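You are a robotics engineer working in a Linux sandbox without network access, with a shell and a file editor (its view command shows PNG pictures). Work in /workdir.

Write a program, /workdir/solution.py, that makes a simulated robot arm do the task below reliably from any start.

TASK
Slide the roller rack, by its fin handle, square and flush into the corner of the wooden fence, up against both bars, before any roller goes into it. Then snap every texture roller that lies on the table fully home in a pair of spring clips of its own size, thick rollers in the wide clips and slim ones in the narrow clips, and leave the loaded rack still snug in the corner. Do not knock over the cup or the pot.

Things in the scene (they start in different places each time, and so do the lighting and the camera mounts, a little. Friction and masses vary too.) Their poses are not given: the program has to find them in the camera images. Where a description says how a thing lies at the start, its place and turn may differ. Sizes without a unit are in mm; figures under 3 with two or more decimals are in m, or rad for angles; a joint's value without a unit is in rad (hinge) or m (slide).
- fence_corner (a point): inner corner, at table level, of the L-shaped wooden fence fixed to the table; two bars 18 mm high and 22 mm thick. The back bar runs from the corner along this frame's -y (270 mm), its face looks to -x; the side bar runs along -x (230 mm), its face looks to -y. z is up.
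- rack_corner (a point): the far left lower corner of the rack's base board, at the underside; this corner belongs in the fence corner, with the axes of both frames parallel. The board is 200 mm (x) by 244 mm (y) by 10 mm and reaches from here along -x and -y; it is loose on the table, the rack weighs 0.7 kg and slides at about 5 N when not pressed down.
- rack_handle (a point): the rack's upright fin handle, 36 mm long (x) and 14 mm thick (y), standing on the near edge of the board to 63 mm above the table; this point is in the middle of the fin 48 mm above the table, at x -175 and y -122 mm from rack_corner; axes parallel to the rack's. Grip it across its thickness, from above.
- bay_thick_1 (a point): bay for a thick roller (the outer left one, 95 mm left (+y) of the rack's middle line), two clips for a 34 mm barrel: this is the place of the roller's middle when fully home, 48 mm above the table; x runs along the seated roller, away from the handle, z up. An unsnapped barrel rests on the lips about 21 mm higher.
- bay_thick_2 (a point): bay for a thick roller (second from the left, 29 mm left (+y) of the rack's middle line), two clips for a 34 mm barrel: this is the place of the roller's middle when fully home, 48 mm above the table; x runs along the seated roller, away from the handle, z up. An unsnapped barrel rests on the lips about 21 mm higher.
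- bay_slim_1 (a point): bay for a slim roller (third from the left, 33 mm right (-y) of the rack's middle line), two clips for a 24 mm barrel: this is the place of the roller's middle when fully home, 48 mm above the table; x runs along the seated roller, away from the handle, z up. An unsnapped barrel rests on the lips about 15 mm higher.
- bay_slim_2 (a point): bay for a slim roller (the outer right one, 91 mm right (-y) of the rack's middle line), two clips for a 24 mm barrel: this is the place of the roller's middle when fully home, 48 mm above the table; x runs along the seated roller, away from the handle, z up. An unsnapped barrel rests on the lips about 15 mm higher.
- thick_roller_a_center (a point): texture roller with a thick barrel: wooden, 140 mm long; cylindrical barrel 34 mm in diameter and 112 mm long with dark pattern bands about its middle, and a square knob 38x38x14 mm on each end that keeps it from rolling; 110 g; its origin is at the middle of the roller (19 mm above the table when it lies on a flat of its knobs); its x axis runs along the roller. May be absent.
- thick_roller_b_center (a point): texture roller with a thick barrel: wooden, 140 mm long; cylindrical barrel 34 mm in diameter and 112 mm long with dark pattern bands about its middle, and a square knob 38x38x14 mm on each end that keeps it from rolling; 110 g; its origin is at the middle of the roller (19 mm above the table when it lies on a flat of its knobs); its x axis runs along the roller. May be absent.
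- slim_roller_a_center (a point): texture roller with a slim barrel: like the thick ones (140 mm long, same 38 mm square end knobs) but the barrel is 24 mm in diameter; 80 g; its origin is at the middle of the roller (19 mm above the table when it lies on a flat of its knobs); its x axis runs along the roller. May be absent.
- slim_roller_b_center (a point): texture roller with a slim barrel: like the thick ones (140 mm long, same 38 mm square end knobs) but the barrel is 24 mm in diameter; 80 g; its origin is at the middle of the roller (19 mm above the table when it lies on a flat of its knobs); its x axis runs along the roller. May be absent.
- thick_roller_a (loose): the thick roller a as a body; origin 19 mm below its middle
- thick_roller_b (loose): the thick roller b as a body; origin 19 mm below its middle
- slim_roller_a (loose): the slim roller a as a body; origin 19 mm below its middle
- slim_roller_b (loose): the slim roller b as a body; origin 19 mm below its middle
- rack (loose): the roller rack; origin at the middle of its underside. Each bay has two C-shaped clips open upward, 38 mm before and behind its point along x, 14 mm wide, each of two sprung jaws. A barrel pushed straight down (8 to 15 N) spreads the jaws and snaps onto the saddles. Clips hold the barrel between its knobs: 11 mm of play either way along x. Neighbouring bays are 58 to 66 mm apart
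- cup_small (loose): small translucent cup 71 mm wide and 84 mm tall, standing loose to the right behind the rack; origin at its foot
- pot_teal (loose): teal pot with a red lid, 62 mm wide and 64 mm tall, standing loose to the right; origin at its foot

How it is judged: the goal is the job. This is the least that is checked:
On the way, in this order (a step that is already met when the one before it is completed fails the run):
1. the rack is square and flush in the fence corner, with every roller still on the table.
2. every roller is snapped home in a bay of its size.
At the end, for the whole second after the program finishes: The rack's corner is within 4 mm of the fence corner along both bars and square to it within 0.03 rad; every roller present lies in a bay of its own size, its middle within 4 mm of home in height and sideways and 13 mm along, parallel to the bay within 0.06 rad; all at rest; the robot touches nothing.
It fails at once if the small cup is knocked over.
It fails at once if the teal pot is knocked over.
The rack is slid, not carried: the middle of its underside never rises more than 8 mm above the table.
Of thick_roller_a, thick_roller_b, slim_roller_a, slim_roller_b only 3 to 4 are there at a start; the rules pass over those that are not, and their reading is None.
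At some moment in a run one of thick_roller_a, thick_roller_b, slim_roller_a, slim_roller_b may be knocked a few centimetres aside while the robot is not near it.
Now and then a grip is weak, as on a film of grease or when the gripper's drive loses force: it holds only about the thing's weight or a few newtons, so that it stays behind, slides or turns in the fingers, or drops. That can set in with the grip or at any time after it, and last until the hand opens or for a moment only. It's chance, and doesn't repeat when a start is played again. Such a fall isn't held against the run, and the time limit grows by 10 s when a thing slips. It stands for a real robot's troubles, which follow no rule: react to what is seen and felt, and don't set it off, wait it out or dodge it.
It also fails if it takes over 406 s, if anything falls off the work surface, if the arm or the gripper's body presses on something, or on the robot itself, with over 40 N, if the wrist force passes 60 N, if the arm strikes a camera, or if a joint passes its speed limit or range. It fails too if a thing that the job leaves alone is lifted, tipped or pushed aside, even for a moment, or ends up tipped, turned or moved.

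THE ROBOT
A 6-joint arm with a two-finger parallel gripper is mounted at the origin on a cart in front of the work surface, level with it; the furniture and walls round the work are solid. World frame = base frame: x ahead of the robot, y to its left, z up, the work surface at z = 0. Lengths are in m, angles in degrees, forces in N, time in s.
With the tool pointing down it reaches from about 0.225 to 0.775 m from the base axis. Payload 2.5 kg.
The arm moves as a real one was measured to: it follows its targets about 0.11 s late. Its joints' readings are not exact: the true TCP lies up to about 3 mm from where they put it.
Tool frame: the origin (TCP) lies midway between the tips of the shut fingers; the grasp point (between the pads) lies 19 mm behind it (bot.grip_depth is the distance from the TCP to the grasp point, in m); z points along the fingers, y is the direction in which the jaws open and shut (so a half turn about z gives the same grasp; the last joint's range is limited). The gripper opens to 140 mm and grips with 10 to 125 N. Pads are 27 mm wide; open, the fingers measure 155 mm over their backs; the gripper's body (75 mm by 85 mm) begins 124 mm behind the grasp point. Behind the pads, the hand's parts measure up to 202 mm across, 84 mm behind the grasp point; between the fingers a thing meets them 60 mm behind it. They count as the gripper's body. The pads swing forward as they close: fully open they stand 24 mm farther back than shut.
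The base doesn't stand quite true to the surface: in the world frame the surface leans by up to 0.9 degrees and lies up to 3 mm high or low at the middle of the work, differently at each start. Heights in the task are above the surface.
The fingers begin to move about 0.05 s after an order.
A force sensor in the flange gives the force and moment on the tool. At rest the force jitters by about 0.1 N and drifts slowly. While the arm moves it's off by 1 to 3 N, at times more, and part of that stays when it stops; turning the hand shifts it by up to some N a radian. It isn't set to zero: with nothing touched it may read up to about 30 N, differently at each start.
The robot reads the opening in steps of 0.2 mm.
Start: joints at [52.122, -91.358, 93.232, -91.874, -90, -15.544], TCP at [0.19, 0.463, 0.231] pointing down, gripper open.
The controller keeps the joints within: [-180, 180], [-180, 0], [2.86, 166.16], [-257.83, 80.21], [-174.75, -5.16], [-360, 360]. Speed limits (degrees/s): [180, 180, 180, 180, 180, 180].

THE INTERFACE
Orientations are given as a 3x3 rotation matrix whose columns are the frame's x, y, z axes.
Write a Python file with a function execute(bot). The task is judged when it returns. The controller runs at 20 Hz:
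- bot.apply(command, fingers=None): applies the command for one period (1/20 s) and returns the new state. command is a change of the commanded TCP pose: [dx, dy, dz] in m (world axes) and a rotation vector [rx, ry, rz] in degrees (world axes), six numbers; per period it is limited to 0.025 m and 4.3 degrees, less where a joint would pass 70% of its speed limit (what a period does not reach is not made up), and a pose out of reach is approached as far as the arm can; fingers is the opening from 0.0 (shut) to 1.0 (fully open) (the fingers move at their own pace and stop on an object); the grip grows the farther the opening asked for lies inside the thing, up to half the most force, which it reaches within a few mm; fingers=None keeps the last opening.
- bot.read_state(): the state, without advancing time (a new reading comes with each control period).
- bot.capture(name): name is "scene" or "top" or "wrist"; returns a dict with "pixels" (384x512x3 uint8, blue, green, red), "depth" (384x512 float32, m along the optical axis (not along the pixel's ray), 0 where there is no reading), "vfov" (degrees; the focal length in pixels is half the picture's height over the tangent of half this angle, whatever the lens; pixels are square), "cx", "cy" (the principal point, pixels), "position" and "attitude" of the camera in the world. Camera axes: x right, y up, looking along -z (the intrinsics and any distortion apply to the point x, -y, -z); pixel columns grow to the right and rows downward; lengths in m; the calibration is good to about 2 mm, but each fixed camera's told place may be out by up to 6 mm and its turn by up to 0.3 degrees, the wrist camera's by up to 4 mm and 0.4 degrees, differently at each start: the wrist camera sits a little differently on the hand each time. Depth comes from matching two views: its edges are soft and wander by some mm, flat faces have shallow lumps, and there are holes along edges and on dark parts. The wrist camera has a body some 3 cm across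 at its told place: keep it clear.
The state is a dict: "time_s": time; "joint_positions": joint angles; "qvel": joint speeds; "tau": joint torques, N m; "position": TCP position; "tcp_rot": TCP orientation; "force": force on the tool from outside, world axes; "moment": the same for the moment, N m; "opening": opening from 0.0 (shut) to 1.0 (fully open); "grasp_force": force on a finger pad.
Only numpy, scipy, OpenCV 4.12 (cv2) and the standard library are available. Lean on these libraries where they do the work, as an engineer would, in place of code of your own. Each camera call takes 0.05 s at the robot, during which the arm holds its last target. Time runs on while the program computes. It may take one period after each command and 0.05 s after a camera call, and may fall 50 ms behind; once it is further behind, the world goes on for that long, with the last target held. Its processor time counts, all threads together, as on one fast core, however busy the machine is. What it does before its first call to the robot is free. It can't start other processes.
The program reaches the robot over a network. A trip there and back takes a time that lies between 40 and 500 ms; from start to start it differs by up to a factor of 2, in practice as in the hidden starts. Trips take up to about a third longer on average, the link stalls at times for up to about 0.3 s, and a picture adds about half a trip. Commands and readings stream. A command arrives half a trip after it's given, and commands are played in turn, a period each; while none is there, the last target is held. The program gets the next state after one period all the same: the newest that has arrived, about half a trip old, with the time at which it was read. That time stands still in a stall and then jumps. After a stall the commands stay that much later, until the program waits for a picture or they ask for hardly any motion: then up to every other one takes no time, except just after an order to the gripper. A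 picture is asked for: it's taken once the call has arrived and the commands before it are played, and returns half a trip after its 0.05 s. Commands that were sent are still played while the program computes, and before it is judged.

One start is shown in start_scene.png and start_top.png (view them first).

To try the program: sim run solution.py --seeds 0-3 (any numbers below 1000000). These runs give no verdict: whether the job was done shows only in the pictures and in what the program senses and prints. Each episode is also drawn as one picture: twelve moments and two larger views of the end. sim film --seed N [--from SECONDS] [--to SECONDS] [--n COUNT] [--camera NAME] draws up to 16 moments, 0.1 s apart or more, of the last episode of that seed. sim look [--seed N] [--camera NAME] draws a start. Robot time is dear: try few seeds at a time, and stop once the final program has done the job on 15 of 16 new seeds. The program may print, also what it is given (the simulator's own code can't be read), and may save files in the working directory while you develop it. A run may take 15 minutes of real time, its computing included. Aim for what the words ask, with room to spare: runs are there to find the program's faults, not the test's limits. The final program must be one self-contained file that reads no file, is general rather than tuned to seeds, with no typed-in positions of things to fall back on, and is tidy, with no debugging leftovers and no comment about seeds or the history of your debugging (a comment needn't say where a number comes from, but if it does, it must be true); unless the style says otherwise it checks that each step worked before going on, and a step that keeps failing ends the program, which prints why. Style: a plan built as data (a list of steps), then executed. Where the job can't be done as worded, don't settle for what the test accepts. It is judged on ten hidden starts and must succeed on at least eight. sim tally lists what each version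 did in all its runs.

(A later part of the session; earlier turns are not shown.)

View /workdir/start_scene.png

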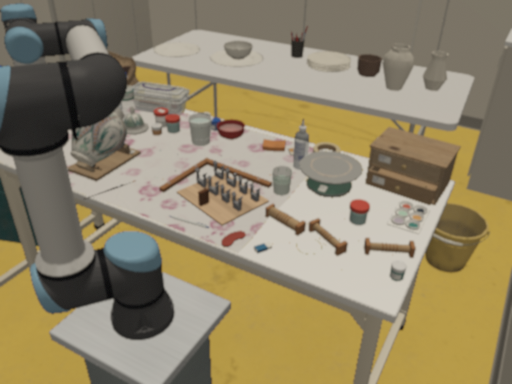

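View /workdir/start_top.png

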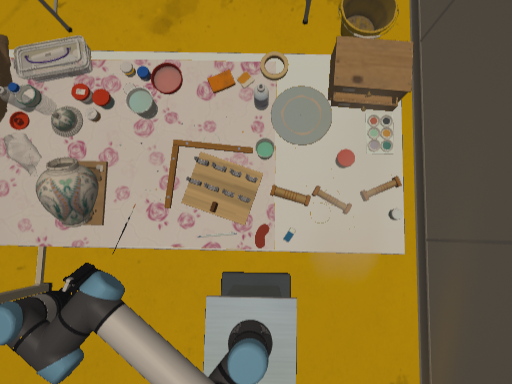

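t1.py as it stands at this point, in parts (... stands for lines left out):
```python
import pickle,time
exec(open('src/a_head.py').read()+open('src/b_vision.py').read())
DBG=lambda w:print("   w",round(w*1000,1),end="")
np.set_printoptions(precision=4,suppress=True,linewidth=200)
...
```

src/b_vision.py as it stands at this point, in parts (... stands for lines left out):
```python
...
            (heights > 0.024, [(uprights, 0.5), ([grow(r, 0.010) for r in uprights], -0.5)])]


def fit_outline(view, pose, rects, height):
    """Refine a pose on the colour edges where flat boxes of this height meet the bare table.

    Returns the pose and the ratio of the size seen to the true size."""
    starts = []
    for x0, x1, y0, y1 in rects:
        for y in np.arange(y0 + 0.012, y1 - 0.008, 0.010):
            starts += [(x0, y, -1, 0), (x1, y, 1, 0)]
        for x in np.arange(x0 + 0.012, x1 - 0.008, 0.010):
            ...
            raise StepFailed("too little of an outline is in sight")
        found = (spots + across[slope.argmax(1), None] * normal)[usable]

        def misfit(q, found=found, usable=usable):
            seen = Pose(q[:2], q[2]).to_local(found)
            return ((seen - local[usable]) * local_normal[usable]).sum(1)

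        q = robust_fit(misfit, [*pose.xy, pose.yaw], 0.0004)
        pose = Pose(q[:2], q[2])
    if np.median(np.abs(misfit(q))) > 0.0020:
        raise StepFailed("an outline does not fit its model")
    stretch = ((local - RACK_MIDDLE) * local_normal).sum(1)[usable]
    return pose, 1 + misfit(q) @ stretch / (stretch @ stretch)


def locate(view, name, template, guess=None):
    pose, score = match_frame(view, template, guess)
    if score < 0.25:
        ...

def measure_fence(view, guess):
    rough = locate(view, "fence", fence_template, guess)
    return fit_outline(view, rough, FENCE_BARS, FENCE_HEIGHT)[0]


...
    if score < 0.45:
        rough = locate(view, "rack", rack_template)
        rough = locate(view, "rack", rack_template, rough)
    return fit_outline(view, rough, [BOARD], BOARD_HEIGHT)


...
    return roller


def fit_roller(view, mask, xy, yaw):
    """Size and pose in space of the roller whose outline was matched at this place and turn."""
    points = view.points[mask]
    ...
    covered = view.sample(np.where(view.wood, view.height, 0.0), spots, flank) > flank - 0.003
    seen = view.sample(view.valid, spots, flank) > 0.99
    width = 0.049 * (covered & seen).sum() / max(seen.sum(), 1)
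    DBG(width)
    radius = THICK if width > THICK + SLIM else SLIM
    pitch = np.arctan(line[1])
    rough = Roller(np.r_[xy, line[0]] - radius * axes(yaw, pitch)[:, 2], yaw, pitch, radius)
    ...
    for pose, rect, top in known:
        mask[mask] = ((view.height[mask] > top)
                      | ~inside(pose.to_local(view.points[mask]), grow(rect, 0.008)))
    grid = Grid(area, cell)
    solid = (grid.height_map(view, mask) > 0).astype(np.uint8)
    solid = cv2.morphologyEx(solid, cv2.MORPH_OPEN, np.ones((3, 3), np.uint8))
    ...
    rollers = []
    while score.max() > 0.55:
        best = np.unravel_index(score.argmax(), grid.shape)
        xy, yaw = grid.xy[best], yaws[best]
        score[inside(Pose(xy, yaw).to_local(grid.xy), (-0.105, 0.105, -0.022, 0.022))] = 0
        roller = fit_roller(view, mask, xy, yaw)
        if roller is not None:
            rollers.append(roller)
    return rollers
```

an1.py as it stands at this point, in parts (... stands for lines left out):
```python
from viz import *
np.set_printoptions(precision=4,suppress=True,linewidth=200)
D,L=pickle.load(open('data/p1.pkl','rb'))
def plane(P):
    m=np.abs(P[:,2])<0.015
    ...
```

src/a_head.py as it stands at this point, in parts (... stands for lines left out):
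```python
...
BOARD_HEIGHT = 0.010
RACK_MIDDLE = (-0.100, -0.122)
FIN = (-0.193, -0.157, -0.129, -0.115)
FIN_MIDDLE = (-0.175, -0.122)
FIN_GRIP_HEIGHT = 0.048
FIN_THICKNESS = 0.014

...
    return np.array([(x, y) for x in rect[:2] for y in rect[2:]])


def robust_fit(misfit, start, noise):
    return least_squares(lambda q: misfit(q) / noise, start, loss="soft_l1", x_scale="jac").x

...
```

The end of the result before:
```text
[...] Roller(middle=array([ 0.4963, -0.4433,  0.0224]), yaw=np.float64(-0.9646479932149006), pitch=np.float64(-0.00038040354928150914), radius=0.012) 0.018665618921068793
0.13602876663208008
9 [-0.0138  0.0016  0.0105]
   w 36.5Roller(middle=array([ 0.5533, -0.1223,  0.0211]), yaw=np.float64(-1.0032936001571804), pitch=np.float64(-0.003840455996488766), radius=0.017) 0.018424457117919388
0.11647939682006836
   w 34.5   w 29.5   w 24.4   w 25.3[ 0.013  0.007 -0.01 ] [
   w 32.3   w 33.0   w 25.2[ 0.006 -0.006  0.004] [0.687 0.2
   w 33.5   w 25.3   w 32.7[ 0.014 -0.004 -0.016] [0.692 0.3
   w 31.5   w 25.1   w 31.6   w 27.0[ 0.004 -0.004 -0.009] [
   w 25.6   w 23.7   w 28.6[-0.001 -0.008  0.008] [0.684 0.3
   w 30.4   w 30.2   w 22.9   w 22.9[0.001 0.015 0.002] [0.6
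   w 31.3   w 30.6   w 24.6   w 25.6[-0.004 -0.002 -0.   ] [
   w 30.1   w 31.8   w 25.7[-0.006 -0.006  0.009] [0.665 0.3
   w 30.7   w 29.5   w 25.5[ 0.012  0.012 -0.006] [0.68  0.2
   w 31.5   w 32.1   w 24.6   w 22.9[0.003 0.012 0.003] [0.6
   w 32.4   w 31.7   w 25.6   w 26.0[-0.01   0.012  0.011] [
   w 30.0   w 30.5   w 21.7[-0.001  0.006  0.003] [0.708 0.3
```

```bash
cd /workdir; cat > t3.py <<'E'
import pickle,time
src=open('src/a_head.py').read()+open('src/b_vision.py').read()
src=src.replace("    stretch = (","    EDG(local[usable],local_normal[usable],misfit(q))\n    stretch = (")
exec(src)
np.set_printoptions(precision=1,suppress=True,linewidth=220)
def EDG(l,n,e):
    key=np.c_[n,np.round((l*n).sum(1)*1000)]
    for k in np.unique(key,axis=0): print('   ',k,e[(key==k).all(1)]*1000)
D,L=pickle.load(open('data/p1.pkl','rb'))
def V(i):
    c,s=D[i]; return View(c,c['position'],c['attitude'],s['position'][2]-0.01 if i else 0.3)
v=V(0);f,sc=match_frame(v,fence_template,None);r,sc=match_frame(v,rack_template,None)
for i in (1,5,6):
    v=V(i);print(i,'fence');measure_fence(v,f);print('rack');measure_rack(v,r)
a=cv2.resize(D[1][0]['pixels'][0:240,70:260],None,fx=4,fy=4,interpolation=cv2.INTER_NEAREST)
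b=cv2.resize(D[2][0]['pixels'][30:270,0:190],None,fx=4,fy=4,interpolation=cv2.INTER_NEAREST)
cv2.imwrite('m.png',np.hstack([a,b]))
E
python3 t3.py
```

View /workdir/m.png

```text
1 fence
    [-1.  0.  0.] [-0.3 -0.1 -0.1 -0.1  0.2 -0.   0.2  0.2  0.2  0.2]
    [ -1.   0. 230.] [-0.8]
    [ 0. -1.  0.] [-0.5 -0.7 -0.5 -0.7 -0.8 -0.8 -0.8 -0.8 -1.  -0.8 -1.  -1.  -1.  -1.  -1.1 -1.3 -1.3 -1.1 -1.3 -1.3 -1.3]
    [ 0.  1. 22.] [-1.9 -1.9 -1.7 -1.6 -1.6 -1.4 -1.4 -1.4 -1.4 -1.4 -1.4 -1.2 -1.4 -1.1 -1.1 -1.1 -1.1 -0.9 -0.9 -1.1]
rack
    [ -1.   0. 200.] [-1.3 -1.3 -1.3 -1.1 -1.3 -1.3 -1.1 -1.1 -1.4 -1.2 -1.2 -1.2 -1.2 -1.2 -1.2 -1.2 -1.3 -1.3 -1.5 -1.1 -1.3]
    [  0.  -1. 244.] [-1.5 -1.3 -1.1 -1.5 -1.2 -1.  -1.4 -1.2 -1.2 -1.4 -1.2 -1.4 -1.3]
    [0. 1. 0.] [-1.3 -1.1 -1.3 -1.3 -1.4 -1.4 -1.2 -1.2 -1.4 -1.2 -1.2 -1.2 -1.1]
    [1. 0. 0.] [-0.7 -0.7 -0.7 -0.7 -0.7 -0.7 -0.7 -0.7 -0.6 -0.6 -0.6 -0.8 -0.6 -0.8 -0.6 -0.8 -0.8 -0.8 -0.7 -0.7 -0.7 -0.9 -0.7]
5 fence
    [-1.  0.  0.] [-0.6 -0.6 -0.8 -0.6 -1.  -0.8 -0.6 -1.  -0.8 -0.8 -1.  -1.  -0.8 -1.  -1.  -0.8 -1.  -1.2 -1.  -0.8 -1.  -1.2 -1.  -1. ]
    [ -1.   0. 230.] [-1.6]
    [ 0. -1.  0.] [-0.2 -0.4 -0.2 -0.2 -0.2 -0.2 -0.2 -0.2 -0.2 -0.2 -0.  -0.2 -0.  -0.2 -0.  -0.  -0.  -0.  -0.  -0.  -0. ]
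    [ 0.  1. 22.] [-0.8 -0.6 -0.6 -0.8 -0.8 -0.6 -0.6 -0.8]
    [ 1.  0. 22.] [-1.6 -1.4 -1.6 -1.2 -1.6 -1.2 -1.4 -1.4 -1.2 -1.4 -1.2 -1.4 -1.2 -1.2 -1.2 -1.  -1.2 -1.2 -1.  -1.2 -1.  -1.  -1.2 -1. ]
rack
    [ -1.   0. 200.] [-1.6 -1.6 -1.6 -1.6 -1.6 -1.6 -1.4 -1.4 -1.4 -1.6 -1.6 -1.6 -1.4 -1.5 -1.5 -1.3 -1.5 -1.1 -1.1 -1.5]
    [  0.  -1. 244.] [-1.  -1.2 -1.2 -1.2 -1.2 -1.2 -1.2 -1.2 -1.2 -1.2 -1.2 -1.2 -1.2]
    [0. 1. 0.] [-1.4 -1.4 -1.2 -1.2 -1.2 -1.2 -1.2 -1.2 -1.  -1.2 -1.2 -1.  -1. ]
    [1. 0. 0.] [-0.6 -0.6 -0.6 -0.6 -0.8 -0.4 -0.8 -0.4 -0.8 -0.4 -1.  -0.4 -1.  -0.6 -0.8 -0.6 -0.9 -0.5 -0.9 -0.5 -0.7 -0.7 -0.7]
6 fence
    [-1.  0.  0.] [-0.8 -0.6 -0.6 -0.6 -0.8 -0.8 -0.8 -0.8 -0.8 -0.8 -1.  -1.  -0.8 -1.  -1.2 -1.  -1.2 -1.2 -1.2 -1.2 -1.2 -1.1 -1.3 -1.3 -1.3]
    [ -1.   0. 230.] [-1.3]
    [ 0. -1.  0.] [-0.8 -0.8 -0.6 -0.6 -0.6 -0.6 -0.4 -0.4 -0.4 -0.4 -0.4 -0.4 -0.4 -0.5 -0.3]
    [  0.  -1. 270.] [-1.3]
    [ 0.  1. 22.] [-1.2 -1.4 -1.4 -1.4 -1.4 -1.4 -1.4 -1.4 -1.4 -1.4 -1.6 -1.6 -1.8  1.9 -1.7]
    [ 1.  0. 22.] [-1.8 -1.6 -1.6 -1.6 -1.6 -1.4 -1.4 -1.6 -1.6 -1.4 -1.4 -1.4 -1.4 -1.4 -1.2 -1.2 -1.4 -1.2 -1.  -1.2 -1.2 -1.1 -1.1 -1.1 -0.9]
rack
    [ -1.   0. 200.] [-0.3 -0.4 -0.4 -0.4 -0.4 -0.2 -0.2 -0.4 -0.4 -0.2 -0.2 -0.2 -0.2 -0.2 -0.4 -0.2 -0.2 -0.4 -0.2 -0.  -0.2]
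    [  0.  -1. 244.] [-1.8 -1.8 -1.8 -1.8 -2.  -1.8 -2.  -1.8 -2.  -2. ]
    [0. 1. 0.] [-0.6 -0.6 -0.6 -0.6 -0.6 -0.6 -0.6 -0.6 -0.4 -0.6 -0.6 -0.6]
    [1. 0. 0.] [-1.9 -1.6 -1.8 -1.8 -1.8 -1.8 -1.8 -1.8 -1.8 -1.8 -1.8]
```

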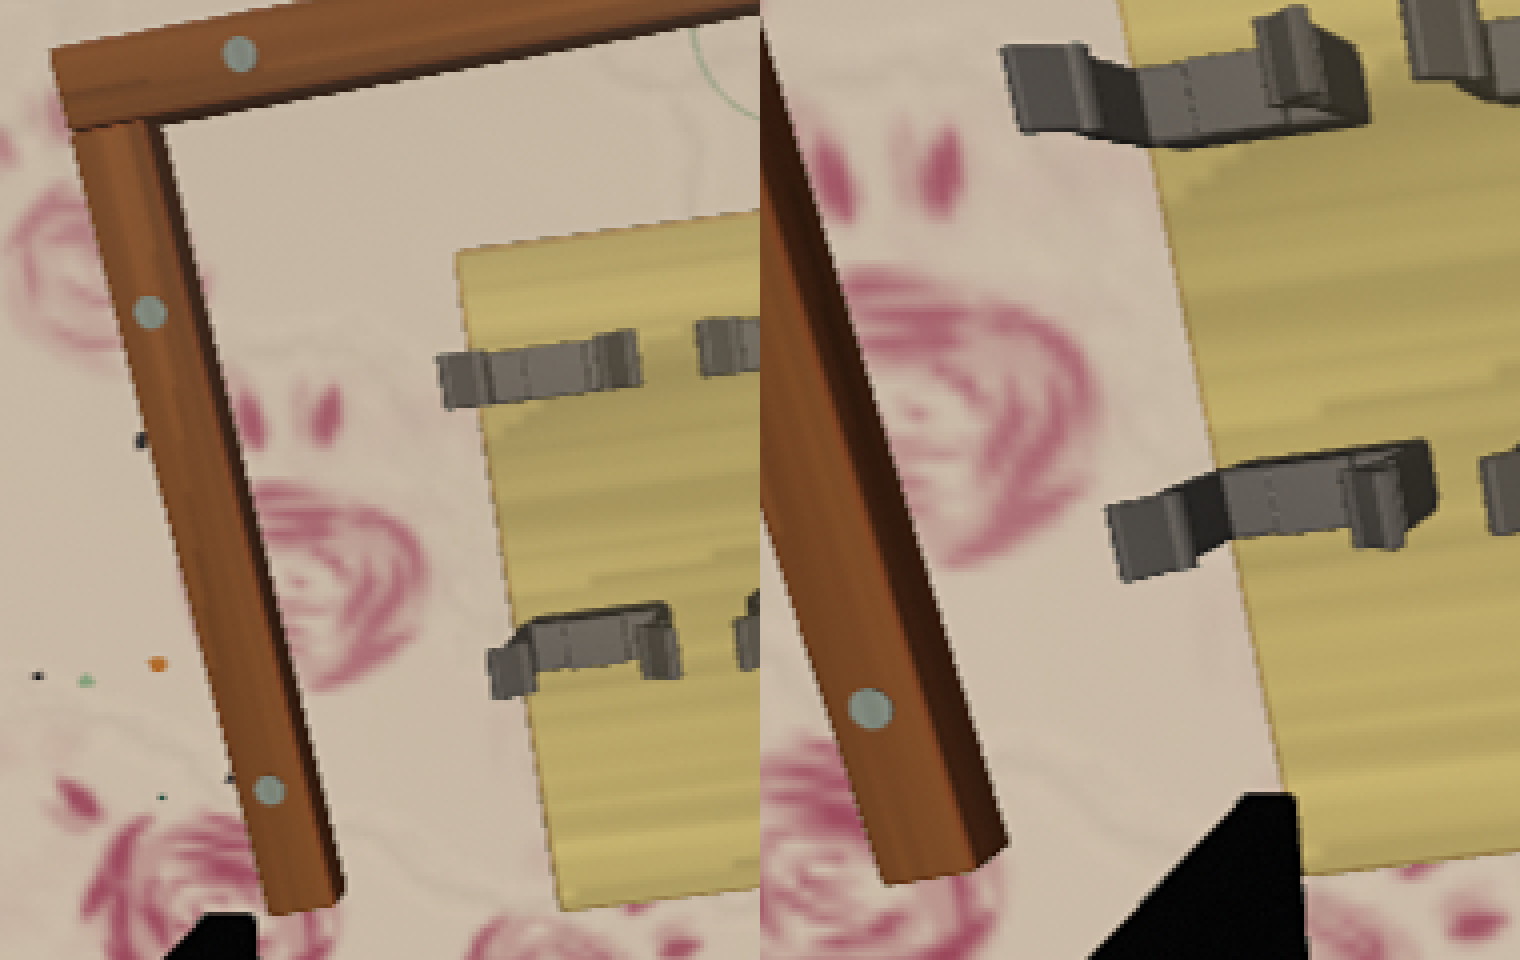

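```bash
cd /workdir; python3 - <<'E'
s=open('src/b_vision.py').read()
s=s.replace("    DBG(width)\n","")
s=s.replace("def fit_outline(view, pose, rects, height):","def fit_outline(view, pose, rects, height, bevel):")
s=s.replace('''    Returns the pose and the ratio of the size seen to the true size."""''','''    Rounded edges show `bevel` inside the box. Returns the pose and the picture's scale error."""''')
s=s.replace("    for x0, x1, y0, y1 in rects:\n        for y","    for x0, x1, y0, y1 in (grow(rect, -bevel) for rect in rects):\n        for y")
a=s.index("        def misfit(q, found=found");b=s.index("def locate(")
s=s[:a]+'''        def misfit(q, found=found, usable=usable):
            seen = Pose(q[:2], q[2]).to_local(found + q[3] * (found - view.position[:2]))
            return np.r_[((seen - local[usable]) * local_normal[usable]).sum(1), 0.1 * q[3]]

        q = robust_fit(misfit, [*pose.xy, pose.yaw, 0.0], 0.0004)
        pose = Pose(q[:2], q[2])
    if np.median(np.abs(misfit(q))) > 0.0012:
        raise StepFailed("an outline does not fit its model")
    return pose, q[3]


'''+s[b:]
s=s.replace("FENCE_BARS, FENCE_HEIGHT)[0]","FENCE_BARS, FENCE_HEIGHT, bevel=0.0009)[0]").replace("[BOARD], BOARD_HEIGHT)","[BOARD], BOARD_HEIGHT, bevel=0.0005)")
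a=s.index("def fit_roller(");b=s.index("    grid = Grid(area, cell)")
s=s[:a]+'''def fit_roller(view, mask, pose, radius=None, gap=0.0):
    """Pose in space, and size unless it is given, of a roller that lies along this pose's x."""
    points = view.points[mask]
    along, across = pose.to_local(points).T
    crest = (np.abs(along) < 0.048) & (np.abs(along) >= gap) & (np.abs(across) < 0.005)
    if crest.sum() < 20 or np.ptp(along[crest]) < 0.06:
        return None
    top, slope = robust_fit(lambda q: q[0] + q[1] * along[crest] - points[crest, 2],
                            [np.median(points[crest, 2]), 0.0], 0.001)
    if radius is None:
        strip = Grid((-0.027, 0.027, -0.024, 0.024), 0.001).xy
        spots = pose.to_table(strip)
        flank = top + slope * strip[..., 0] - view.table_z(spots) - 0.018
        seen = view.sample(view.valid, spots, flank) > 0.99
        covered = view.sample(np.where(view.wood, view.height, 0.0), spots, flank) > flank - 0.003
        width = 0.049 * (covered & seen).sum() / max(seen.sum(), 1)
        radius = THICK if width > THICK + SLIM else SLIM
    pitch = np.arctan(slope)
    rough = Roller(np.r_[pose.xy, top - radius / np.cos(pitch)], pose.yaw, pitch, radius)
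    return fit_barrel(points, rough, gap) or rough


def raised_wood(view, fence, rack):
    """Mask of the wood that stands above the table and is not the fence, the board or the fin."""
    mask = view.wood & (view.height > 0.014) & (view.height < 0.130)
    known = [(rack, BOARD, 0.021), (rack, FIN, 0.068)] + [(fence, b, 0.028) for b in FENCE_BARS]
    for pose, rect, top in known:
        mask[mask] = ((view.height[mask] > top)
                      | ~inside(pose.to_local(view.points[mask]), grow(rect, 0.008)))
    return mask


def find_rollers(view, mask, area, cell):
    """Rollers within reach in an area: places where the mask has a roller's outline."""
'''+s[b:]
s=s.replace('''        xy, yaw = grid.xy[best], yaws[best]
        score[inside(Pose(xy, yaw).to_local(grid.xy), (-0.105, 0.105, -0.022, 0.022))] = 0
        roller = fit_roller(view, mask, xy, yaw)
''','''        pose = Pose(grid.xy[best], yaws[best])
        score[inside(pose.to_local(grid.xy), (-0.105, 0.105, -0.022, 0.022))] = 0
        roller = fit_roller(view, mask, pose)
''')
s+='''def measure_held(view, tcp, yaw, radius):
    """The roller between the fingers of the upright tool, or None if it can't be made out."""
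    hand = Pose(tcp[:2], yaw)
    rise = view.points[..., 2] - tcp[2]
    mask = view.wood & (rise > -0.025) & (rise < 0.075)
    mask[mask] = inside(hand.to_local(view.points[mask]), (-0.12, 0.12, -0.02, 0.02))
    roller = fit_roller(view, mask, hand, radius, gap=0.018)
    if roller is None:
        return None
    local = roller.to_local(view.points[mask])
    ridge = local[(np.abs(local[:, 1]) < 0.008) & (local[:, 2] > 0.005) & (local[:, 2] < 0.03), 0]
    if len(ridge) < 100:
        return None
    shift = np.percentile(ridge, 99.5) - HALF_LENGTH
    roller.middle = roller.middle + shift * axes(roller.yaw, roller.pitch)[:, 0]
    return roller


def plan_grasp(view, roller):
    """Offset along the roller, fingertip depth past its axis and opening with the most room."""
    local = roller.to_local(view.points[view.valid & (view.height > 0.004)])
    x, y = np.abs(local[:, :2]).T
    own = (x < HALF_LENGTH + 0.008) & (y < np.where(x > 0.048, 0.028, roller.radius + 0.006))
    others = local[~own & (x < 0.12) & (y < 0.11)]
    best, best_score = None, -np.inf
    for depth in (0.014, 0.009, 0.005):
        near = others[others[:, 2] + depth > -0.002]
        rise = near[:, 2] + depth + 0.005
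        half_length = np.interp(rise, HAND_RISE, HAND_HALF_LENGTH)
        beside = np.abs(near[:, 1]) - np.interp(rise, HAND_RISE, HAND_THICKNESS)
        for play in (0.010, 0.007, 0.004):
            for offset in np.arange(-0.036, 0.037, 0.006):
                gaps = np.maximum(np.abs(near[:, 0] - offset) - half_length,
                                  beside - roller.radius - play)
                room = np.partition(np.r_[gaps, np.ones(8)], 7)[7]
                score = (min(room, 0.008) + 0.4 * play + 0.4 * depth - 0.15 * abs(offset)
                         - 0.004 * (abs(offset) > MAX_GRIP_OFFSET))
                if room > 0.001 and score > best_score:
                    best, best_score = (offset, depth, 2 * (roller.radius + play)), score
    return best


class FloorPlan:
    """What stands on the table besides the rack and the rollers, as the top camera sees it."""

    def __init__(self, view, rack, rollers):
        self.grid = Grid(WORK_AREA, 0.005)
        heights = cv2.medianBlur(self.grid.height_map(view, view.valid & (view.height > -0.03)), 3)
        heights[self._covered(rack, rollers, 0.012)] = 0
        self.taken = (heights > 0.010) | (heights < -0.03)
        self.from_tall = self._distance(heights > 0.040)
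        unseen = cv2.morphologyEx((heights < -0.03).astype(np.uint8), cv2.MORPH_OPEN,
                                  np.ones((9, 9), np.uint8))
        self.from_edge = self._distance(unseen > 0)

    def _covered(self, rack, rollers, margin):
        outline = (-HALF_LENGTH, HALF_LENGTH, -HALF_KNOB, HALF_KNOB)
        shapes = [(rack, BOARD)] + [(Pose(r.middle[:2], r.yaw), outline) for r in rollers]
        return np.any([inside(p.to_local(self.grid.xy), grow(r, margin)) for p, r in shapes], 0)

    def _distance(self, blocked):
        return self.grid.cell * cv2.distanceTransform((~blocked).astype(np.uint8), cv2.DIST_L2, 5)

    def free_spot(self, near, rack, rollers):
        """A roomy place within easy reach to lay a roller down."""
        room = self._distance(self.taken | self._covered(rack, rollers, 0.0))
        score = np.minimum(room, 0.11) - 0.03 * np.linalg.norm(self.grid.xy - near, axis=-1)
        radius = np.linalg.norm(self.grid.xy, axis=-1)
        score[(radius < REACH[0] + 0.08) | (radius > REACH[1] - 0.08)] = -1
        return self.grid.xy[np.unravel_index(score.argmax(), self.grid.shape)]

    def bend(self, start, goal):
        """Control point of the curve along which a falling roller would do the least harm."""
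        controls = Grid(around((start + goal) / 2, 0.24), 0.03).xy.reshape(-1, 1, 2)
        paths = curve(start, controls, goal, np.linspace(0, 1, 25)[:, None])
        i, j = np.clip(self.grid.index(paths), 0, np.subtract(self.grid.shape, 1)).T
        risk = (np.maximum(0.13 - self.from_tall[i, j], 0) ** 2
                + np.maximum(0.11 - self.from_edge[i, j], 0) ** 2).T
        lengths = np.linalg.norm(np.diff(paths, axis=1), axis=2)
        return controls[(lengths * (1 + 1000 * risk[:, 1:])).sum(1).argmin(), 0]


'''
open('src/b_vision.py','w').write(s)
s=open('src/a_head.py').read()
s=s.replace('''def robust_fit(''','''def curve(start, control, goal, u):
    """Quadratic Bezier curve."""
    return (1 - u) ** 2 * start + 2 * u * (1 - u) * control + u ** 2 * goal


def robust_fit(''')
s=s.replace('''FIN_MIDDLE = (-0.175, -0.122)
''','''FIN_GRIP = (-0.178, -0.122)         # just short of the fin's middle, clear of seated knobs
''')
s=s.replace('''UP = np''','''MAX_GRIP_OFFSET = 0.013             # along a roller, for the fingers to fit between the clips
# The hand's outline by height above the TCP: half its length, and how far it juts out past a pad.
HAND_RISE = [0.0, 0.060, 0.066, 0.078, 0.082, 0.135, 0.140]
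HAND_HALF_LENGTH = [0.014, 0.014, 0.021, 0.021, 0.021, 0.021, 0.045]
HAND_THICKNESS = [0.008, 0.012, 0.018, 0.018, 0.037, 0.037, 0.045]
SERVO_STIFFNESS = 40e3              # N/m; how far the TCP stays behind its target under load
UP = np''')
open('src/a_head.py','w').write(s)
E
cat > src/c_arm.py <<'E'
# ---------------------------------------------------------------- the arm

class Arm:
    """Moves, feels and looks in the table frame, and keeps track of the commanded pose."""

    def __init__(self, bot):
        self.bot = bot
        self.state = bot.read_state()
        self._position = np.array(self.state["position"])
        self._rotation = np.array(self.state["tcp_rot"])
        self.yaw = np.arctan2(self._rotation[1, 0], self._rotation[0, 0])
        self.tilt, self.origin = np.eye(3), np.zeros(3)      # the table frame in the world
        self.camera_shift, self.camera_turn = np.zeros(3), np.eye(3)  # mount errors, tool axes
        self.depth_scale = 1.0
        self.force_zero = np.array(self.state["force"])

    @property
    def target(self):
        return (self._position - self.origin) @ self.tilt

    @property
    def rotation(self):
        return self.tilt.T @ self._rotation

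    @property
    def position(self):
        return (self.state["position"] - self.origin) @ self.tilt

    @property
    def force(self):
        return (self.state["force"] - self.force_zero) @ self.tilt

    @property
    def opening(self):
        return self.state["opening"] * FULL_OPENING

    def set_table(self, plane):
        """Make this plane (dz/dx, dz/dy, z0), given in the present frame, the level z = 0."""
        self.origin = self.origin + self.tilt @ (plane[2] * UP)
        self.tilt = self.tilt @ Rotation.from_rotvec([plane[1], -plane[0], 0.0]).as_matrix()

    def step(self, position=None, rotation=None, opening=None):
        """Command this pose for one period."""
        position = self._position if position is None else self.tilt @ position + self.origin
        rotation = self._rotation if rotation is None else self.tilt @ rotation
        turn = Rotation.from_matrix(rotation @ self._rotation.T).as_rotvec(degrees=True)
        self.state = self.bot.apply(np.r_[position - self._position, turn],
                                    None if opening is None else opening / FULL_OPENING)
        self._position, self._rotation = position, rotation

    def move(self, goal, yaw=None, pitch=0.0, speed=0.30, via=None, opening=None, watch=None):
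        """Go smoothly to a pose, calling `watch` each period; without a yaw, don't turn."""
        start, first = self.target, self.rotation
        via = (start + goal) / 2 if via is None else via
        spin, lean = 0.0, np.zeros(3)
        if yaw is not None:
            spin = yaw - self.yaw
            lean = Rotation.from_matrix(tool_down(self.yaw, pitch) @ first.T).as_rotvec()
        length = 2 * max(np.linalg.norm(via - start), np.linalg.norm(goal - via))
        duration = max(np.pi / 2 * length / speed, np.sqrt(5 * length), 0.2,
                       np.pi / 2 * (abs(spin) + 2 * np.linalg.norm(lean)) / min(1.2, 6 * speed))
        first_yaw = self.yaw
        for u in (1 - np.cos(np.linspace(0, np.pi, int(duration / PERIOD) + 2)[1:])) / 2:
            self.yaw = first_yaw + u * spin
            turn = Rotation.from_rotvec(u * spin * UP) * Rotation.from_rotvec(u * lean)
            self.step(curve(start, via, goal, u), turn.as_matrix() @ first, opening)
            opening = None
            if watch:
                watch()

    def rise(self, height):
        if self.target[2] < height - 0.001:
            self.move(np.r_[self.target[:2], height])

    def sync(self, camera="wrist"):
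        """Take a picture at rest. It waits for all commands, so the state is current after it."""
        for _ in range(6):
            self.step()
        shot = self.bot.capture(camera)
        self.step()
        return shot

    def tare(self):
        self.force_zero = np.array(self.state["force"])

    def look(self, camera="wrist", holding=False):
        return self.view(self.sync(camera), self.target, self.rotation, camera, holding)

    def view(self, shot, tcp, tool, camera="wrist", holding=False):
        """A picture taken with the tool at this pose, corrected for the camera's known errors."""
        position = (shot["position"] - self.origin) @ self.tilt
        attitude = self.tilt.T @ shot["attitude"]
        if camera != "wrist":
            return View(shot, position, attitude, ceiling=0.35)
        return View(shot, position + tool @ self.camera_shift,
                    tool @ self.camera_turn @ tool.T @ attitude,
                    np.inf if holding else tcp[2] - 0.008, self.depth_scale)

    def grip(self):
        """Close gently, then to full force; returns the width of what is held."""
        for opening in np.arange(self.opening, 0.0, -0.004):
            self.step(opening=opening)
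        for _ in range(3):
            self.step(opening=0.0)
        self.sync()
        return self.opening

    def release(self, opening):
        self.step(opening=opening)
        for _ in range(9):
            self.step()

    def creep(self, direction, distance, enough, lead, give=None, watch=None):
        """Advance until the resisting force passes `enough`; False if the distance ends first.

        The target never runs more than `lead` ahead of the last position read, which bounds the
        force of a hard contact however late the readings are. The tool yields along `give`."""
        start, gone, aside, waited = self.target, 0.0, np.zeros(3), 0
        while True:
            resistance = -self.force @ direction
            if resistance > enough:
                return True
            if watch:
                watch()
            reached = (self.position - start) @ direction + max(resistance, 0) / SERVO_STIFFNESS
            if reached > distance - 0.0002:
                return False
            advance = np.clip(min(reached + lead, distance) - gone, 0.0, lead / 6)
            waited = waited + 1 if advance < 1e-5 else 0
            if waited > 30:
                return False
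            gone += advance
            if give is not None:
                push = self.force @ give
                aside += give * 3e-6 * np.clip(push - np.clip(push, -2.5, 2.5), -10, 10)
            self.step(start + gone * direction + aside)

    def ease(self, direction):
        """Take back the part of the last push that only loads the contact."""
        self.step(self.target - direction * ((self.target - self.position) @ direction))


E
cat > src/d_job.py <<'E'
# ---------------------------------------------------------------- the job

class Job:
    """What is known about the scene, and the actions and checks of the plan."""

    def __init__(self, bot):
        self.arm = Arm(bot)
        self.parking = self.arm.target
        self.fence = self.rack = self.floor_plan = None
        self.rack_plane = np.zeros(3)   # the table under the rack, as the wrist camera sees it
        self.loose = []                 # where rollers outside the bays were last seen
        self.in_bay = {}                # bay -> the roller in it or on its lips
        self.presses = dict.fromkeys(BAYS, 0)
        self.roller_count = 3
        self.table_searched = False
        self.calibration_error = self.touch_error = np.inf

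    # ---- looking

    def hover(self, xy, height, yaw):
        """Bring the open hand over a place, keeping above the things on the table."""
        radius = np.linalg.norm(xy)
        goal = np.r_[xy * np.clip(radius, *REACH) / radius, height]
        self.arm.rise(min(height, HOVER_HEIGHT))
        start = self.arm.target
        arc = 0.25 * np.linalg.norm(goal[:2] - start[:2]) * UP
        self.arm.move(goal, yaw, via=(start + goal) / 2 + arc, opening=FULL_OPENING)

    def survey(self):
        """Find the fence, the rack and the rollers roughly, before the arm hides them."""
        view = self.arm.look("top")
        self.fence = locate(view, "fence", fence_template)
        self.rack = locate(view, "rack", rack_template)
        self.list_loose(view)
        self.roller_count = int(np.clip(len(self.loose), 3, 4))

    def list_loose(self, view):
        rollers = find_rollers(view, raised_wood(view, self.fence, self.rack), WORK_AREA, 0.004)
        self.floor_plan = FloorPlan(view, self.rack, rollers)
        self.loose = sorted((r for r in rollers if self.bay_under(r, 0.02) not in self.in_bay),
                            key=lambda r: (-r.radius, -r.middle[1]))

    def search_table(self):
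        self.hover(self.parking[:2], self.parking[2], self.arm.yaw)
        self.list_loose(self.arm.look("top"))
        self.table_searched = not self.loose

    def calibrate_camera(self):
        """See the rack with the hand turned both ways: the camera's errors turn with the hand."""
        arm, spot, shots = self.arm, self.rack.to_table(RACK_MIDDLE), []
        for yaw in (self.rack.yaw + np.pi, self.rack.yaw):
            self.hover(spot, LOOK_HEIGHT, yaw)
            shots.append((arm.sync(), arm.target, arm.rotation))
        tool = arm.rotation
        turned, straight = (arm.view(*shot) for shot in shots)
        slope = (straight.plane - turned.plane) / 2
        arm.camera_turn = (Rotation.from_rotvec(tool.T @ [-slope[1], slope[0], 0.0]).as_matrix()
                           @ arm.camera_turn)
        arm.depth_scale *= 1 + np.mean([measure_rack(v, self.rack)[1] for v in (turned, straight)])
        for _ in range(2):
            views = [arm.view(*shot) for shot in shots]
            racks = [measure_rack(view, self.rack)[0] for view in views]
            error = (racks[0].to_table(RACK_MIDDLE) - racks[1].to_table(RACK_MIDDLE)) / 2
            arm.camera_shift += tool.T @ np.r_[error, 0.0]
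        self.calibration_error = np.linalg.norm(error) + 0.05 * abs(racks[0].yaw - racks[1].yaw)
        self.rack = racks[1]
        arm.set_table((views[0].plane + views[1].plane) / 2)

    def touch_board(self):
        """Touch the board with the fingertips to learn how far the camera's heights are out."""
        arm = self.arm
        spot = self.rack.to_table((-0.160, -0.185))
        arm.move(np.r_[spot, 0.075], self.rack.yaw, opening=0.0)
        arm.move(np.r_[spot, BOARD_HEIGHT + 0.012], speed=0.12)
        arm.sync()
        arm.tare()
        touched = arm.creep(-UP, 0.024, enough=6.0, lead=0.0009)
        error = arm.position[2] - BOARD_HEIGHT
        arm.rise(HOVER_HEIGHT)
        if not touched:
            raise StepFailed("the fingertips did not meet the board")
        arm.camera_shift += arm.rotation.T @ (error * UP)
        arm.set_table(error * UP)
        self.touch_error = abs(error)

    def look_at_rack(self):
        """Measure the rack from above the corner and sort out the rollers seen on it."""
        self.hover(self.fence.to_table((-0.090, -0.130)), LOOK_HEIGHT, self.fence.yaw)
        view = self.arm.look()
        self.rack = measure_rack(view, self.rack)[0]
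        self.rack_plane = view.plane
        mask = raised_wood(view, self.fence, self.rack)
        for bay in list(self.in_bay):
            pose = Pose(self.rack.to_table(bay.xy), self.rack.yaw)
            self.in_bay[bay] = fit_roller(view, mask, pose, bay.radius)
            if self.in_bay[bay] is None or self.bay_under(self.in_bay[bay], 0.006) != bay:
                del self.in_bay[bay]
        for roller in find_rollers(view, mask, around(self.rack.to_table(RACK_MIDDLE), 0.2), 0.002):
            bay = self.bay_under(roller, 0.006)
            on_board = inside(self.rack.to_local(roller.middle), grow(BOARD, 0.03))
            if bay in self.in_bay or not on_board:
                continue
            self.forget(roller)
            if bay and bay.radius == roller.radius and self.presses[bay] < 2:
                self.in_bay[bay] = roller.facing(self.rack.yaw)
            else:
                self.loose.insert(0, roller)
        return view

    def measure_corner(self):
        self.hover(self.fence.to_table((-0.090, -0.130)), LOOK_HEIGHT, self.fence.yaw)
        view = self.arm.look()
        self.fence = measure_fence(view, self.fence)
        self.rack = measure_rack(view, self.rack)[0]
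        self.rack_plane = view.plane

    def forget(self, roller):
        """Strike this roller's last known place from the list of loose ones."""
        distances = [np.linalg.norm((r.middle - roller.middle)[:2]) for r in self.loose]
        if distances and min(distances) < 0.09:
            del self.loose[np.argmin(distances)]

    # ---- the rack and its bays

    def on_rack(self, xy, height, frame=None):
        xy = (frame or self.rack).to_table(xy)
        return np.r_[xy, xy @ self.rack_plane[:2] + self.rack_plane[2] + height]

    def bay_under(self, roller, tolerance):
        """The bay that this roller lies in or on, if any."""
        for bay in BAYS:
            along, across, up = (roller.middle - self.on_rack(bay.xy, HOME_HEIGHT)) @ axes(self.rack.yaw)
            askew = 0.04 * abs(wrap(roller.yaw - self.rack.yaw, np.pi))
            if (abs(along) < 0.011 + tolerance and max(abs(across), askew) < tolerance
                    and -0.004 - tolerance < up < bay.lip_rise + tolerance):
                return bay
        return None

    def is_home(self, bay):
        roller = self.in_bay[bay]
        error = roller.middle[2] - self.on_rack(bay.xy, HOME_HEIGHT)[2]
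        return abs(error) < 0.0025 and abs(roller.pitch) < 0.04

    def seated(self):
        return sum(self.is_home(bay) for bay in self.in_bay)

    def rack_is_snug(self):
        return (np.abs(self.fence.to_local(self.rack.xy)).max() < 0.0018
                and abs(self.rack.yaw - self.fence.yaw) < 0.010)

    def slide_rack(self):
        """Square the rack up just short of the corner, then push it against each bar by feel."""
        arm, fence, gap = self.arm, self.fence, 0.004
        height = FIN_GRIP_HEIGHT - arm.bot.grip_depth
        arm.move(self.on_rack(FIN_GRIP, CARRY_HEIGHT), self.rack.yaw, opening=0.040)
        arm.move(self.on_rack(FIN_GRIP, height), speed=0.12)
        arm.sync()
        arm.tare()

        def watch():
            if abs(arm.opening - FIN_THICKNESS) > 0.005:
                raise StepFailed("the fin is not held")
            if np.linalg.norm(arm.force) > 35:
                raise StepFailed("the rack is caught on something")

        try:
            arm.grip()
            watch()
            behind = min(fence.to_local(self.rack.to_table(RACK_MIDDLE))[0] - RACK_MIDDLE[0], -gap)
            for short in ((behind, -gap), (-gap, -gap)):
                arm.move(self.on_rack(np.add(FIN_GRIP, short), height, fence), fence.yaw,
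                         speed=0.04, watch=watch)
            arm.sync()
            ahead, left = axes(fence.yaw).T[:2]
            for direction, distance in ((left, 0.012), (ahead, 0.012), (left, 0.004)):
                arm.creep(direction, distance, enough=18.0, lead=0.0009, watch=watch)
                arm.ease(direction)
                arm.sync()
        finally:
            arm.release(0.034)
            self.look_at_rack()

    # ---- the rollers

    def load_roller(self):
        """Get one more roller home: one that rests on a bay's lips, or else a loose one."""
        perched = [bay for bay in self.in_bay if not self.is_home(bay)]
        if perched:
            self.press_home(perched[0])
            return
        if not self.loose:
            self.search_table()
        if self.loose:
            radius = self.pick_up(*self.approach())
            self.deliver(radius)

    def approach(self):
        """Hover over the next loose roller until it is seen straight below the hand."""
        expected = self.loose[0]
        for _ in range(4):
            expected = expected.facing(self.fence.yaw)
            height = max(HOVER_HEIGHT, expected.middle[2] + 0.100)
            self.hover(expected.middle[:2], height, expected.yaw)
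            view = self.arm.look()
            rollers = find_rollers(view, raised_wood(view, self.fence, self.rack),
                                   around(expected.middle, 0.19), 0.002)
            rollers = [r for r in rollers if self.bay_under(r, 0.012) not in self.in_bay]
            if not rollers:
                break
            distances = [np.linalg.norm((r.middle - expected.middle)[:2]) for r in rollers]
            roller = rollers[np.argmin(distances)].facing(expected.yaw)
            if min(distances) < 0.020 and abs(roller.yaw - expected.yaw) < 0.2:
                self.forget(roller)
                return view, roller
            expected = roller
        self.loose.clear()
        raise StepFailed("a roller is no longer where it was seen")

    def pick_up(self, view, roller):
        """Grip the barrel and lift the roller; returns its radius as the fingers measure it."""
        arm, grasp = self.arm, plan_grasp(view, roller)
        if grasp is None:
            self.loose.append(roller)
            raise StepFailed("there is no room for the fingers beside a roller")
        offset, depth, opening = grasp
        pitch = roller.pitch if abs(roller.pitch) > 0.04 else 0.0
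        along, _, up = axes(roller.yaw, pitch).T
        tcp = roller.middle + offset * along - depth * up
        arm.tare()
        arm.move(tcp + 0.095 * up, roller.yaw, pitch, opening=opening)
        arm.move(tcp + 0.040 * up, speed=0.15)
        if arm.creep(-up, 0.040, enough=10.0, lead=0.012):
            arm.move(tcp + 0.095 * up, speed=0.15)
            self.loose.append(roller)
            raise StepFailed("the fingers met something on their way down to a roller")
        width = arm.grip()
        radius = min((THICK, SLIM), key=lambda r: abs(2 * r - width))
        if abs(2 * radius - width) > 0.004:
            arm.release(opening)
            arm.move(tcp + 0.095 * up, speed=0.15)
            self.loose.insert(0, roller)
            raise StepFailed(f"the fingers closed on {1000 * width:.0f} mm, which is no barrel")
        arm.move(np.r_[tcp[:2], max(CARRY_HEIGHT, tcp[2] + 0.05)], speed=0.12)
        if pitch:
            arm.move(arm.target, roller.yaw)
        return radius

    def check_hold(self, radius):
        if self.arm.opening < 2 * radius - 0.006:
            self.loose.insert(0, Roller(np.r_[self.arm.position[:2], HALF_KNOB], self.arm.yaw))
            raise StepFailed("the roller slipped out of the fingers")

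    def see_held(self, radius):
        """The held roller's middle relative to the TCP (along, across, up) and its pitch."""
        arm = self.arm
        view = arm.look(holding=True)
        self.check_hold(radius)
        held = measure_held(view, arm.target, arm.yaw, radius)
        if held is None:
            self.lay_down(radius, np.zeros(3), np.pi / 2)
            raise StepFailed("the roller can't be seen in the fingers")
        middle = (held.middle - arm.target) @ axes(arm.yaw)
        if abs(middle[0]) > MAX_GRIP_OFFSET + 0.003 or middle[2] < 0.002 or abs(held.pitch) > 0.15:
            self.lay_down(radius, middle, held.pitch)
            raise StepFailed("the roller sat badly in the fingers and was laid down")
        return middle, held.pitch

    def carry(self, radius, goal, yaw, pitch=0.0):
        start = self.arm.target
        via = np.r_[self.floor_plan.bend(start[:2], goal[:2]), max(start[2], goal[2])]
        self.arm.move(goal, yaw, pitch, speed=0.25, via=via, watch=lambda: self.check_hold(radius))

    def lay_down(self, radius, middle, pitch):
        """Put the held roller on a free spot, to be gripped anew."""
        arm = self.arm
        spot = self.floor_plan.free_spot(arm.target[:2], self.rack, self.loose)
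        lean = -pitch if abs(pitch) < 0.5 else 0.0
        middle = axes(arm.yaw, lean) @ middle
        self.carry(radius, np.r_[spot - middle[:2], arm.target[2]], arm.yaw, lean)
        arm.sync()
        arm.tare()
        clear = 0.032 + HALF_LENGTH * abs(np.sin(pitch + lean)) - min(middle[2], 0.014)
        if not arm.creep(-UP, arm.target[2] - clear, enough=6.0, lead=0.010):
            arm.creep(-UP, clear - 0.004, enough=6.0, lead=0.0013)
        arm.ease(-UP)
        arm.release(2 * radius + 0.020)
        self.loose.insert(0, Roller(np.r_[spot, HALF_KNOB], arm.yaw, 0.0, radius))

    def deliver(self, radius):
        """Carry the held roller to a free bay of its size and push it into the clips."""
        arm = self.arm
        middle, pitch = self.see_held(radius)
        bay = next((b for b in BAYS if b.radius == radius and b not in self.in_bay), None)
        if bay is None:
            self.lay_down(radius, middle, pitch)
            raise StepFailed("no bay of the roller's size is free")
        try:
            self.carry(radius, self.on_rack(bay.xy, CARRY_HEIGHT), self.rack.yaw)
            middle, pitch = self.see_held(radius)
            lean = -pitch if abs(pitch) > 0.03 else 0.0
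            along, _, up = axes(0.0, lean) @ middle
            home = self.on_rack(np.subtract(bay.xy, (0.7 * along, 0.0)), HOME_HEIGHT - up)
            arm.move(np.r_[home[:2], arm.target[2]], self.rack.yaw, lean, speed=0.05)
            self.push_in(bay, home[2], lambda: self.check_hold(radius))
        except StepFailed:
            if inside(self.rack.to_local(arm.position), grow(BOARD, 0.07)):
                self.look_at_rack()
            raise
        arm.release(2 * radius + 0.012)
        self.in_bay[bay] = None
        self.look_at_rack()

    def push_in(self, bay, home_z, watch=None):
        """Lower to the lips, push through them, and feel for the saddles."""
        arm, across = self.arm, axes(self.rack.yaw)[:, 1]
        arm.tare()
        stages = [(bay.lip_rise + 0.001, 12.0, 0.010), (0.003, 26.0, 0.0013), (-0.003, 14.0, 0.0007)]
        for above_home, enough, lead in stages:
            arm.creep(-UP, arm.target[2] - home_z - above_home, enough, lead, across, watch)
            if arm.force[2] > 26:
                break
        arm.ease(-UP)

    def press_home(self, bay):
        """Press on the barrel with the shut fingertips, which needs no grip."""
        self.presses[bay] += 1
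        crest = self.on_rack(bay.xy, HOME_HEIGHT + bay.radius)
        self.arm.move(np.r_[crest[:2], HOVER_HEIGHT], self.rack.yaw, opening=0.0)
        self.arm.sync()
        self.push_in(bay, crest[2])
        if self.presses[bay] == 2 and self.arm.position[2] > crest[2] + bay.lip_rise - 0.004:
            del self.in_bay[bay]
        self.look_at_rack()


# ---------------------------------------------------------------- the plan

Step = namedtuple("Step", "name action done tries")


def build_plan(job):
    def loaded(count):
        return lambda: job.seated() >= count or (job.table_searched
                                                 and job.seated() >= job.roller_count)

    return [
        Step("survey the table", job.survey, lambda: bool(job.loose), 3),
        Step("calibrate the wrist camera", job.calibrate_camera,
             lambda: job.calibration_error < 0.001, 3),
        Step("touch the board", job.touch_board, lambda: job.touch_error < 0.011, 2),
        Step("measure the corner", job.measure_corner, lambda: job.rack_plane.any(), 3),
        Step("slide the rack into the corner", job.slide_rack, job.rack_is_snug, 5),
        *[Step(f"load roller {n}", job.load_roller, loaded(n), 6) for n in range(1, len(BAYS) + 1)],
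        Step("leave the loaded rack snug", job.slide_rack, job.rack_is_snug, 4),
    ]


def run_plan(plan):
    """Repeat each step's action until its check holds; stop at a step that keeps failing."""
    for step in plan:
        reason, tries = "", 0
        while not step.done():
            if tries == step.tries:
                print(f"Stopped: could not {step.name} in {tries} tries: {reason}.")
                return False
            tries += 1
            try:
                step.action()
                reason = "its check does not hold"
            except StepFailed as failure:
                reason = str(failure)
                print(f"{step.name}, try {tries}: {reason}")
    return True


def execute(bot):
    cv2.setNumThreads(1)
    job = Job(bot)
    if run_plan(build_plan(job)):
        print(f"Done: {job.seated()} rollers are home and the rack is snug in the corner.")
    job.arm.rise(HOVER_HEIGHT)
    job.arm.sync()
E
cat > src/z_dev.py <<'E'


# ======== development wrapper
import pickle, time, traceback
FAULT = None
_execute = execute
class Spy:
    def __init__(s, bot): s.b=bot; s.grip_depth=bot.grip_depth; s.shots=[]; s.log=[]; s.job=None; s.tag=''; s.force_open=0
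    def read_state(s): return s.b.read_state()
    def capture(s,n):
        c=s.b.capture(n); a=s.job.arm; s.last=(n,c,a.state['time_s'],a.target,a.rotation); return c
    def apply(s,c,f=None):
        if FAULT: c,f=FAULT(s,c,f)
        st=s.b.apply(c,f); a=s.job.arm
        s.log.append((s.tag,st['time_s'],*a.target,*((st['position']-a.origin)@a.tilt),*((st['force']-a.force_zero)@a.tilt),*st['moment'],st['opening']*140,st['grasp_force'],a.yaw)); return st
def execute(bot):
    np.set_printoptions(precision=1,suppress=True,linewidth=200)
    spy=Spy(bot); views=[]
    def T(): return '%6.1f'%spy.job.arm.state['time_s']
    i0=Job.__init__
    def init(self,b): i0(self,b); spy.job=self
    Job.__init__=init
    def hook(cls,name,post=None):
        f=getattr(cls,name) if cls else globals()[name]
        def g(*a,**k):
            old=spy.tag; spy.tag=name
            try: r=f(*a,**k)
            finally: spy.tag=old
            if post: post(r,*a,**k)
            return r
        setattr(cls,name,g) if cls else globals().__setitem__(name,g)
    def lk(r,a,*x,**k): views.append((a.state['time_s'],spy.last,x,k,dict(tilt=a.tilt,origin=a.origin,camera_shift=a.camera_shift.copy(),camera_turn=a.camera_turn,depth_scale=a.depth_scale,yaw=a.yaw),[None if p is None else (p.xy,p.yaw) for p in (spy.job.fence,spy.job.rack)]))
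    hook(Arm,'look',lk)
    hook(Job,'survey',lambda r,j:print(T(),'survey',[(x.radius,*np.round(x.middle[:2],2).tolist()) for x in j.loose]))
    hook(Job,'search_table',lambda r,j:print(T(),'search',len(j.loose)))
    hook(Job,'touch_board',lambda r,j:print(T(),'cal shift',j.arm.camera_shift*1e3,'turn',Rotation.from_matrix(j.arm.camera_turn).as_rotvec()*1e3,'scale %.4f err %.2f'%(j.arm.depth_scale,j.calibration_error*1e3)))
    def rk(r,j):
        print(T(),'rack',j.fence.to_local(j.rack.xy)*1e3,'%.1f mrad'%((j.rack.yaw-j.fence.yaw)*1e3),' '.join('%s%s'%(b.name[4:],np.r_[((x.middle-j.on_rack(b.xy,HOME_HEIGHT))@axes(j.rack.yaw))[1:],x.pitch]*1e3) for b,x in j.in_bay.items()),'loose',len(j.loose))
    hook(Job,'look_at_rack',rk);hook(Job,'measure_corner',rk)
    hook(None,'plan_grasp',lambda r,v,x:print(T(),'grasp',x.radius,x.middle*1e3,'%.2f %.3f'%(x.yaw,x.pitch),r and np.array(r)*1e3))
    hook(Job,'see_held',lambda r,j,*a:print(T(),' held',r[0]*1e3,'%.3f w %.1f'%(r[1],j.arm.opening*1e3)))
    def pi(r,j,bay,z,*a):
        F=np.array([l[8:11] for l in spy.log[-600:] if l[1]>j._t0])@axes(j.rack.yaw)
        print(T(),' pushed',bay.name,'dz %.1f'%((j.arm.position[2]-z)*1e3),'lat %.1f'%(1e3*(j.rack.to_local(j.arm.target)[1]-bay.xy[1])),'Fmax',F.max(0),'Fmin',F.min(0),'in %.1fs'%(j.arm.state['time_s']-j._t0))
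    p0=Job.push_in
    def p1(j,*a): j._t0=j.arm.state['time_s']+0.2; return p0(j,*a)
    Job.push_in=p1
    hook(Job,'push_in',pi)
    for n in ('slide_rack','carry','pick_up','lay_down','press_home'): hook(Job,n)
    def ez(r,a,d):
        if abs(d[2])<.5: print(T(),' bar',(spy.job.fence.to_local(a.position)-FIN_GRIP)*1e3,'F',a.force@axes(a.yaw),'Mz %.2f'%a.state['moment'][2])
    hook(Arm,'ease',ez)
    try: _execute(spy)
    except Exception: print(traceback.format_exc())
    key='%d'%abs(views[0][1][1]['position'][0]*1e7)
    print(T(),'log',key)
    pickle.dump((views,spy.log),open('data/run_%s.pkl'%key,'wb'))
E
cat > build.sh <<'E'
cat src/a_head.py src/b_vision.py src/c_arm.py src/d_job.py > solution.py
cat solution.py src/z_dev.py > dev.py
E
sh build.sh; time sim run dev.py --seeds 1
```

```text
seed 1: ran (231.65 s, 2.47 s of it while the program computed)
  peaks (forces smoothed over 0.04 s; joint_speed as a share of its limit): {'wrist_N': 29.21, 'joint_speed': 0.51}
  printed:
       0.7 survey [(0.017, 0.55, -0.12), (0.017, 0.49, -0.31), (0.012, 0.64, -0.27), (0.012, 0.49, -0.44)]
      19.8 cal shift [ 2.8  2.1 -0.6] turn [-2.1  2.5 -0. ] scale 1.0068 err 0.02
      21.9 rack [-46.4 -72. ] -44.3 mrad  loose 4
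      40.3  bar [-3.7  2.2] F [ 0.1 -9.5  3.5] Mz -0.39
      44.9  bar [1.4 2. ] F [-18.8  -3.2  17.8] Mz -0.28
      48.6  bar [1.2 2.2] F [-6.5 -9.5  8.8] Mz -0.19
      52.4 rack [0.8 0.9] -0.1 mrad  loose 4
      55.5 grasp 0.017 [ 547.4 -115.4   18.3] -1.09 0.004 [-0. 14. 54.]
    load roller 1, try 1: the roller slipped out of the fingers
      64.3 grasp 0.017 [ 546.5 -114.8   18.1] -1.10 0.002 [-0. 14. 54.]
      71.6  held [ 0.2 -0.5 14. ] -0.003 w 30.7
      76.7  held [ 0.4 -0.4 13.8] -0.002 w 30.7
      93.6  pushed bay_thick_1 dz -0.2 lat 0.0 Fmax [ 1.2  2.5 12.9] Fmin [-3.7 -0.8 -0.5] in 16.4s
      96.5 rack [0.7 0.9] 0.1 mrad thick_1[-0.3 -0.7 -3.5] loose 3
     100.7 grasp 0.017 [ 496.5 -321.9   18.1] 1.64 -0.003 [-0. 14. 54.]
     107.9  held [ 1.2 -0.3 13.8] -0.001 w 30.7
     113.1  held [ 1.3 -0.3 13.6] -0.003 w 30.7
     130.4  pushed bay_thick_2 dz -0.4 lat 0.0 Fmax [ 0.9  2.5 13.8] Fmin [-4.6 -0.6 -0.9] in 16.8s
     133.1 rack [-0.1  0.9] 0.8 mrad thick_1[-0.5 -0.6 -1.3] thick_2[-0.3 -0.5 -5.1] loose 2
     138.5 grasp 0.012 [ 627.3 -241.6   18. ] -0.47 -0.004 [-0. 14. 44.]
     145.8  held [ 0.  -0.2 14.1] -0.003 w 22.2
     151.2  held [ 0.3 -0.3 14.2] -0.002 w 22.2
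     171.8  pushed bay_slim_1 dz -2.5 lat 0.0 Fmax [1.1 1.1 6.5] Fmin [-0.9 -1.  -0.7] in 20.2s
     174.6 rack [0.9 1. ] -0.3 mrad thick_1[ 0.  -0.6 -5.3] thick_2[-0.3 -0.4 -0.9] slim_1[-0.7  9.6 -0.3] loose 1
     190.0  pushed bay_slim_1 dz -0.1 lat -0.0 Fmax [ 0.6  0.8 11.8] Fmin [-4.5 -1.1 -0.9] in 13.5s
     192.1 rack [0.8 1. ] 0.1 mrad thick_1[-0.2 -0.5 -2. ] thick_2[-0.4 -0.6 -3.9] slim_1[-0.5 -0.6 -0.2] loose 1
     197.3 grasp 0.012 [ 492.9 -449.3   17.9] -0.97 -0.004 [-0. 14. 44.]
     204.7  held [ 0.7 -0.2 13.9] -0.001 w 20.4
     212.3  held [ 0.4 -0.2 14. ] -0.002 w 20.4
     227.1  pushed bay_slim_2 dz -0.5 lat 0.0 Fmax [ 2.3  1.4 13.1] Fmin [-3.4 -1.3 -1. ] in 14.4s
    load roller 4, try 1: too little of an outline is in sight
    Traceback (most recent call last):
      File "/workdir/dev.py", line 1051, in execute
        try: _execute(spy)
             ~~~~~~~~^^^^^
      File "/workdir/dev.py", line 995, in execute
        if run_plan(build_plan(job)):
           ~~~~~~~~^^^^^^^^^^^^^^^^^
      File "/workdir/dev.py", line 978, in run_plan
        while not step.done():
                  ~~~~~~~~~^^
      File "/workdir/dev.py", line 959, in <lambda>
        return lambda: job.seated() >= count or (job.table_searched
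                       ~~~~~~~~~~^^
      File "/workdir/dev.py", line 761, in seated
        return sum(self.is_home(bay) for bay in self.in_bay)
      File "/workdir/dev.py", line 761, in <genexpr>
        return sum(self.is_home(bay) for bay in self.in_bay)
                   ~~~~~~~~~~~~^^^^^
      File "/workdir/dev.py", line 757, in is_home
        error = roller.middle[2] - self.on_rack(bay.xy, HOME_HEIGHT)[2]
                ^^^^^^^^^^^^^
    AttributeError: 'NoneType' object has no attribute 'middle'
    
     230.0 log 4129828
seed 1 drawn, picture: /workdir/pics/film_27_1.png
1 run

real	11m45.099s
user	0m0.046s
sys	0m0.018s
```

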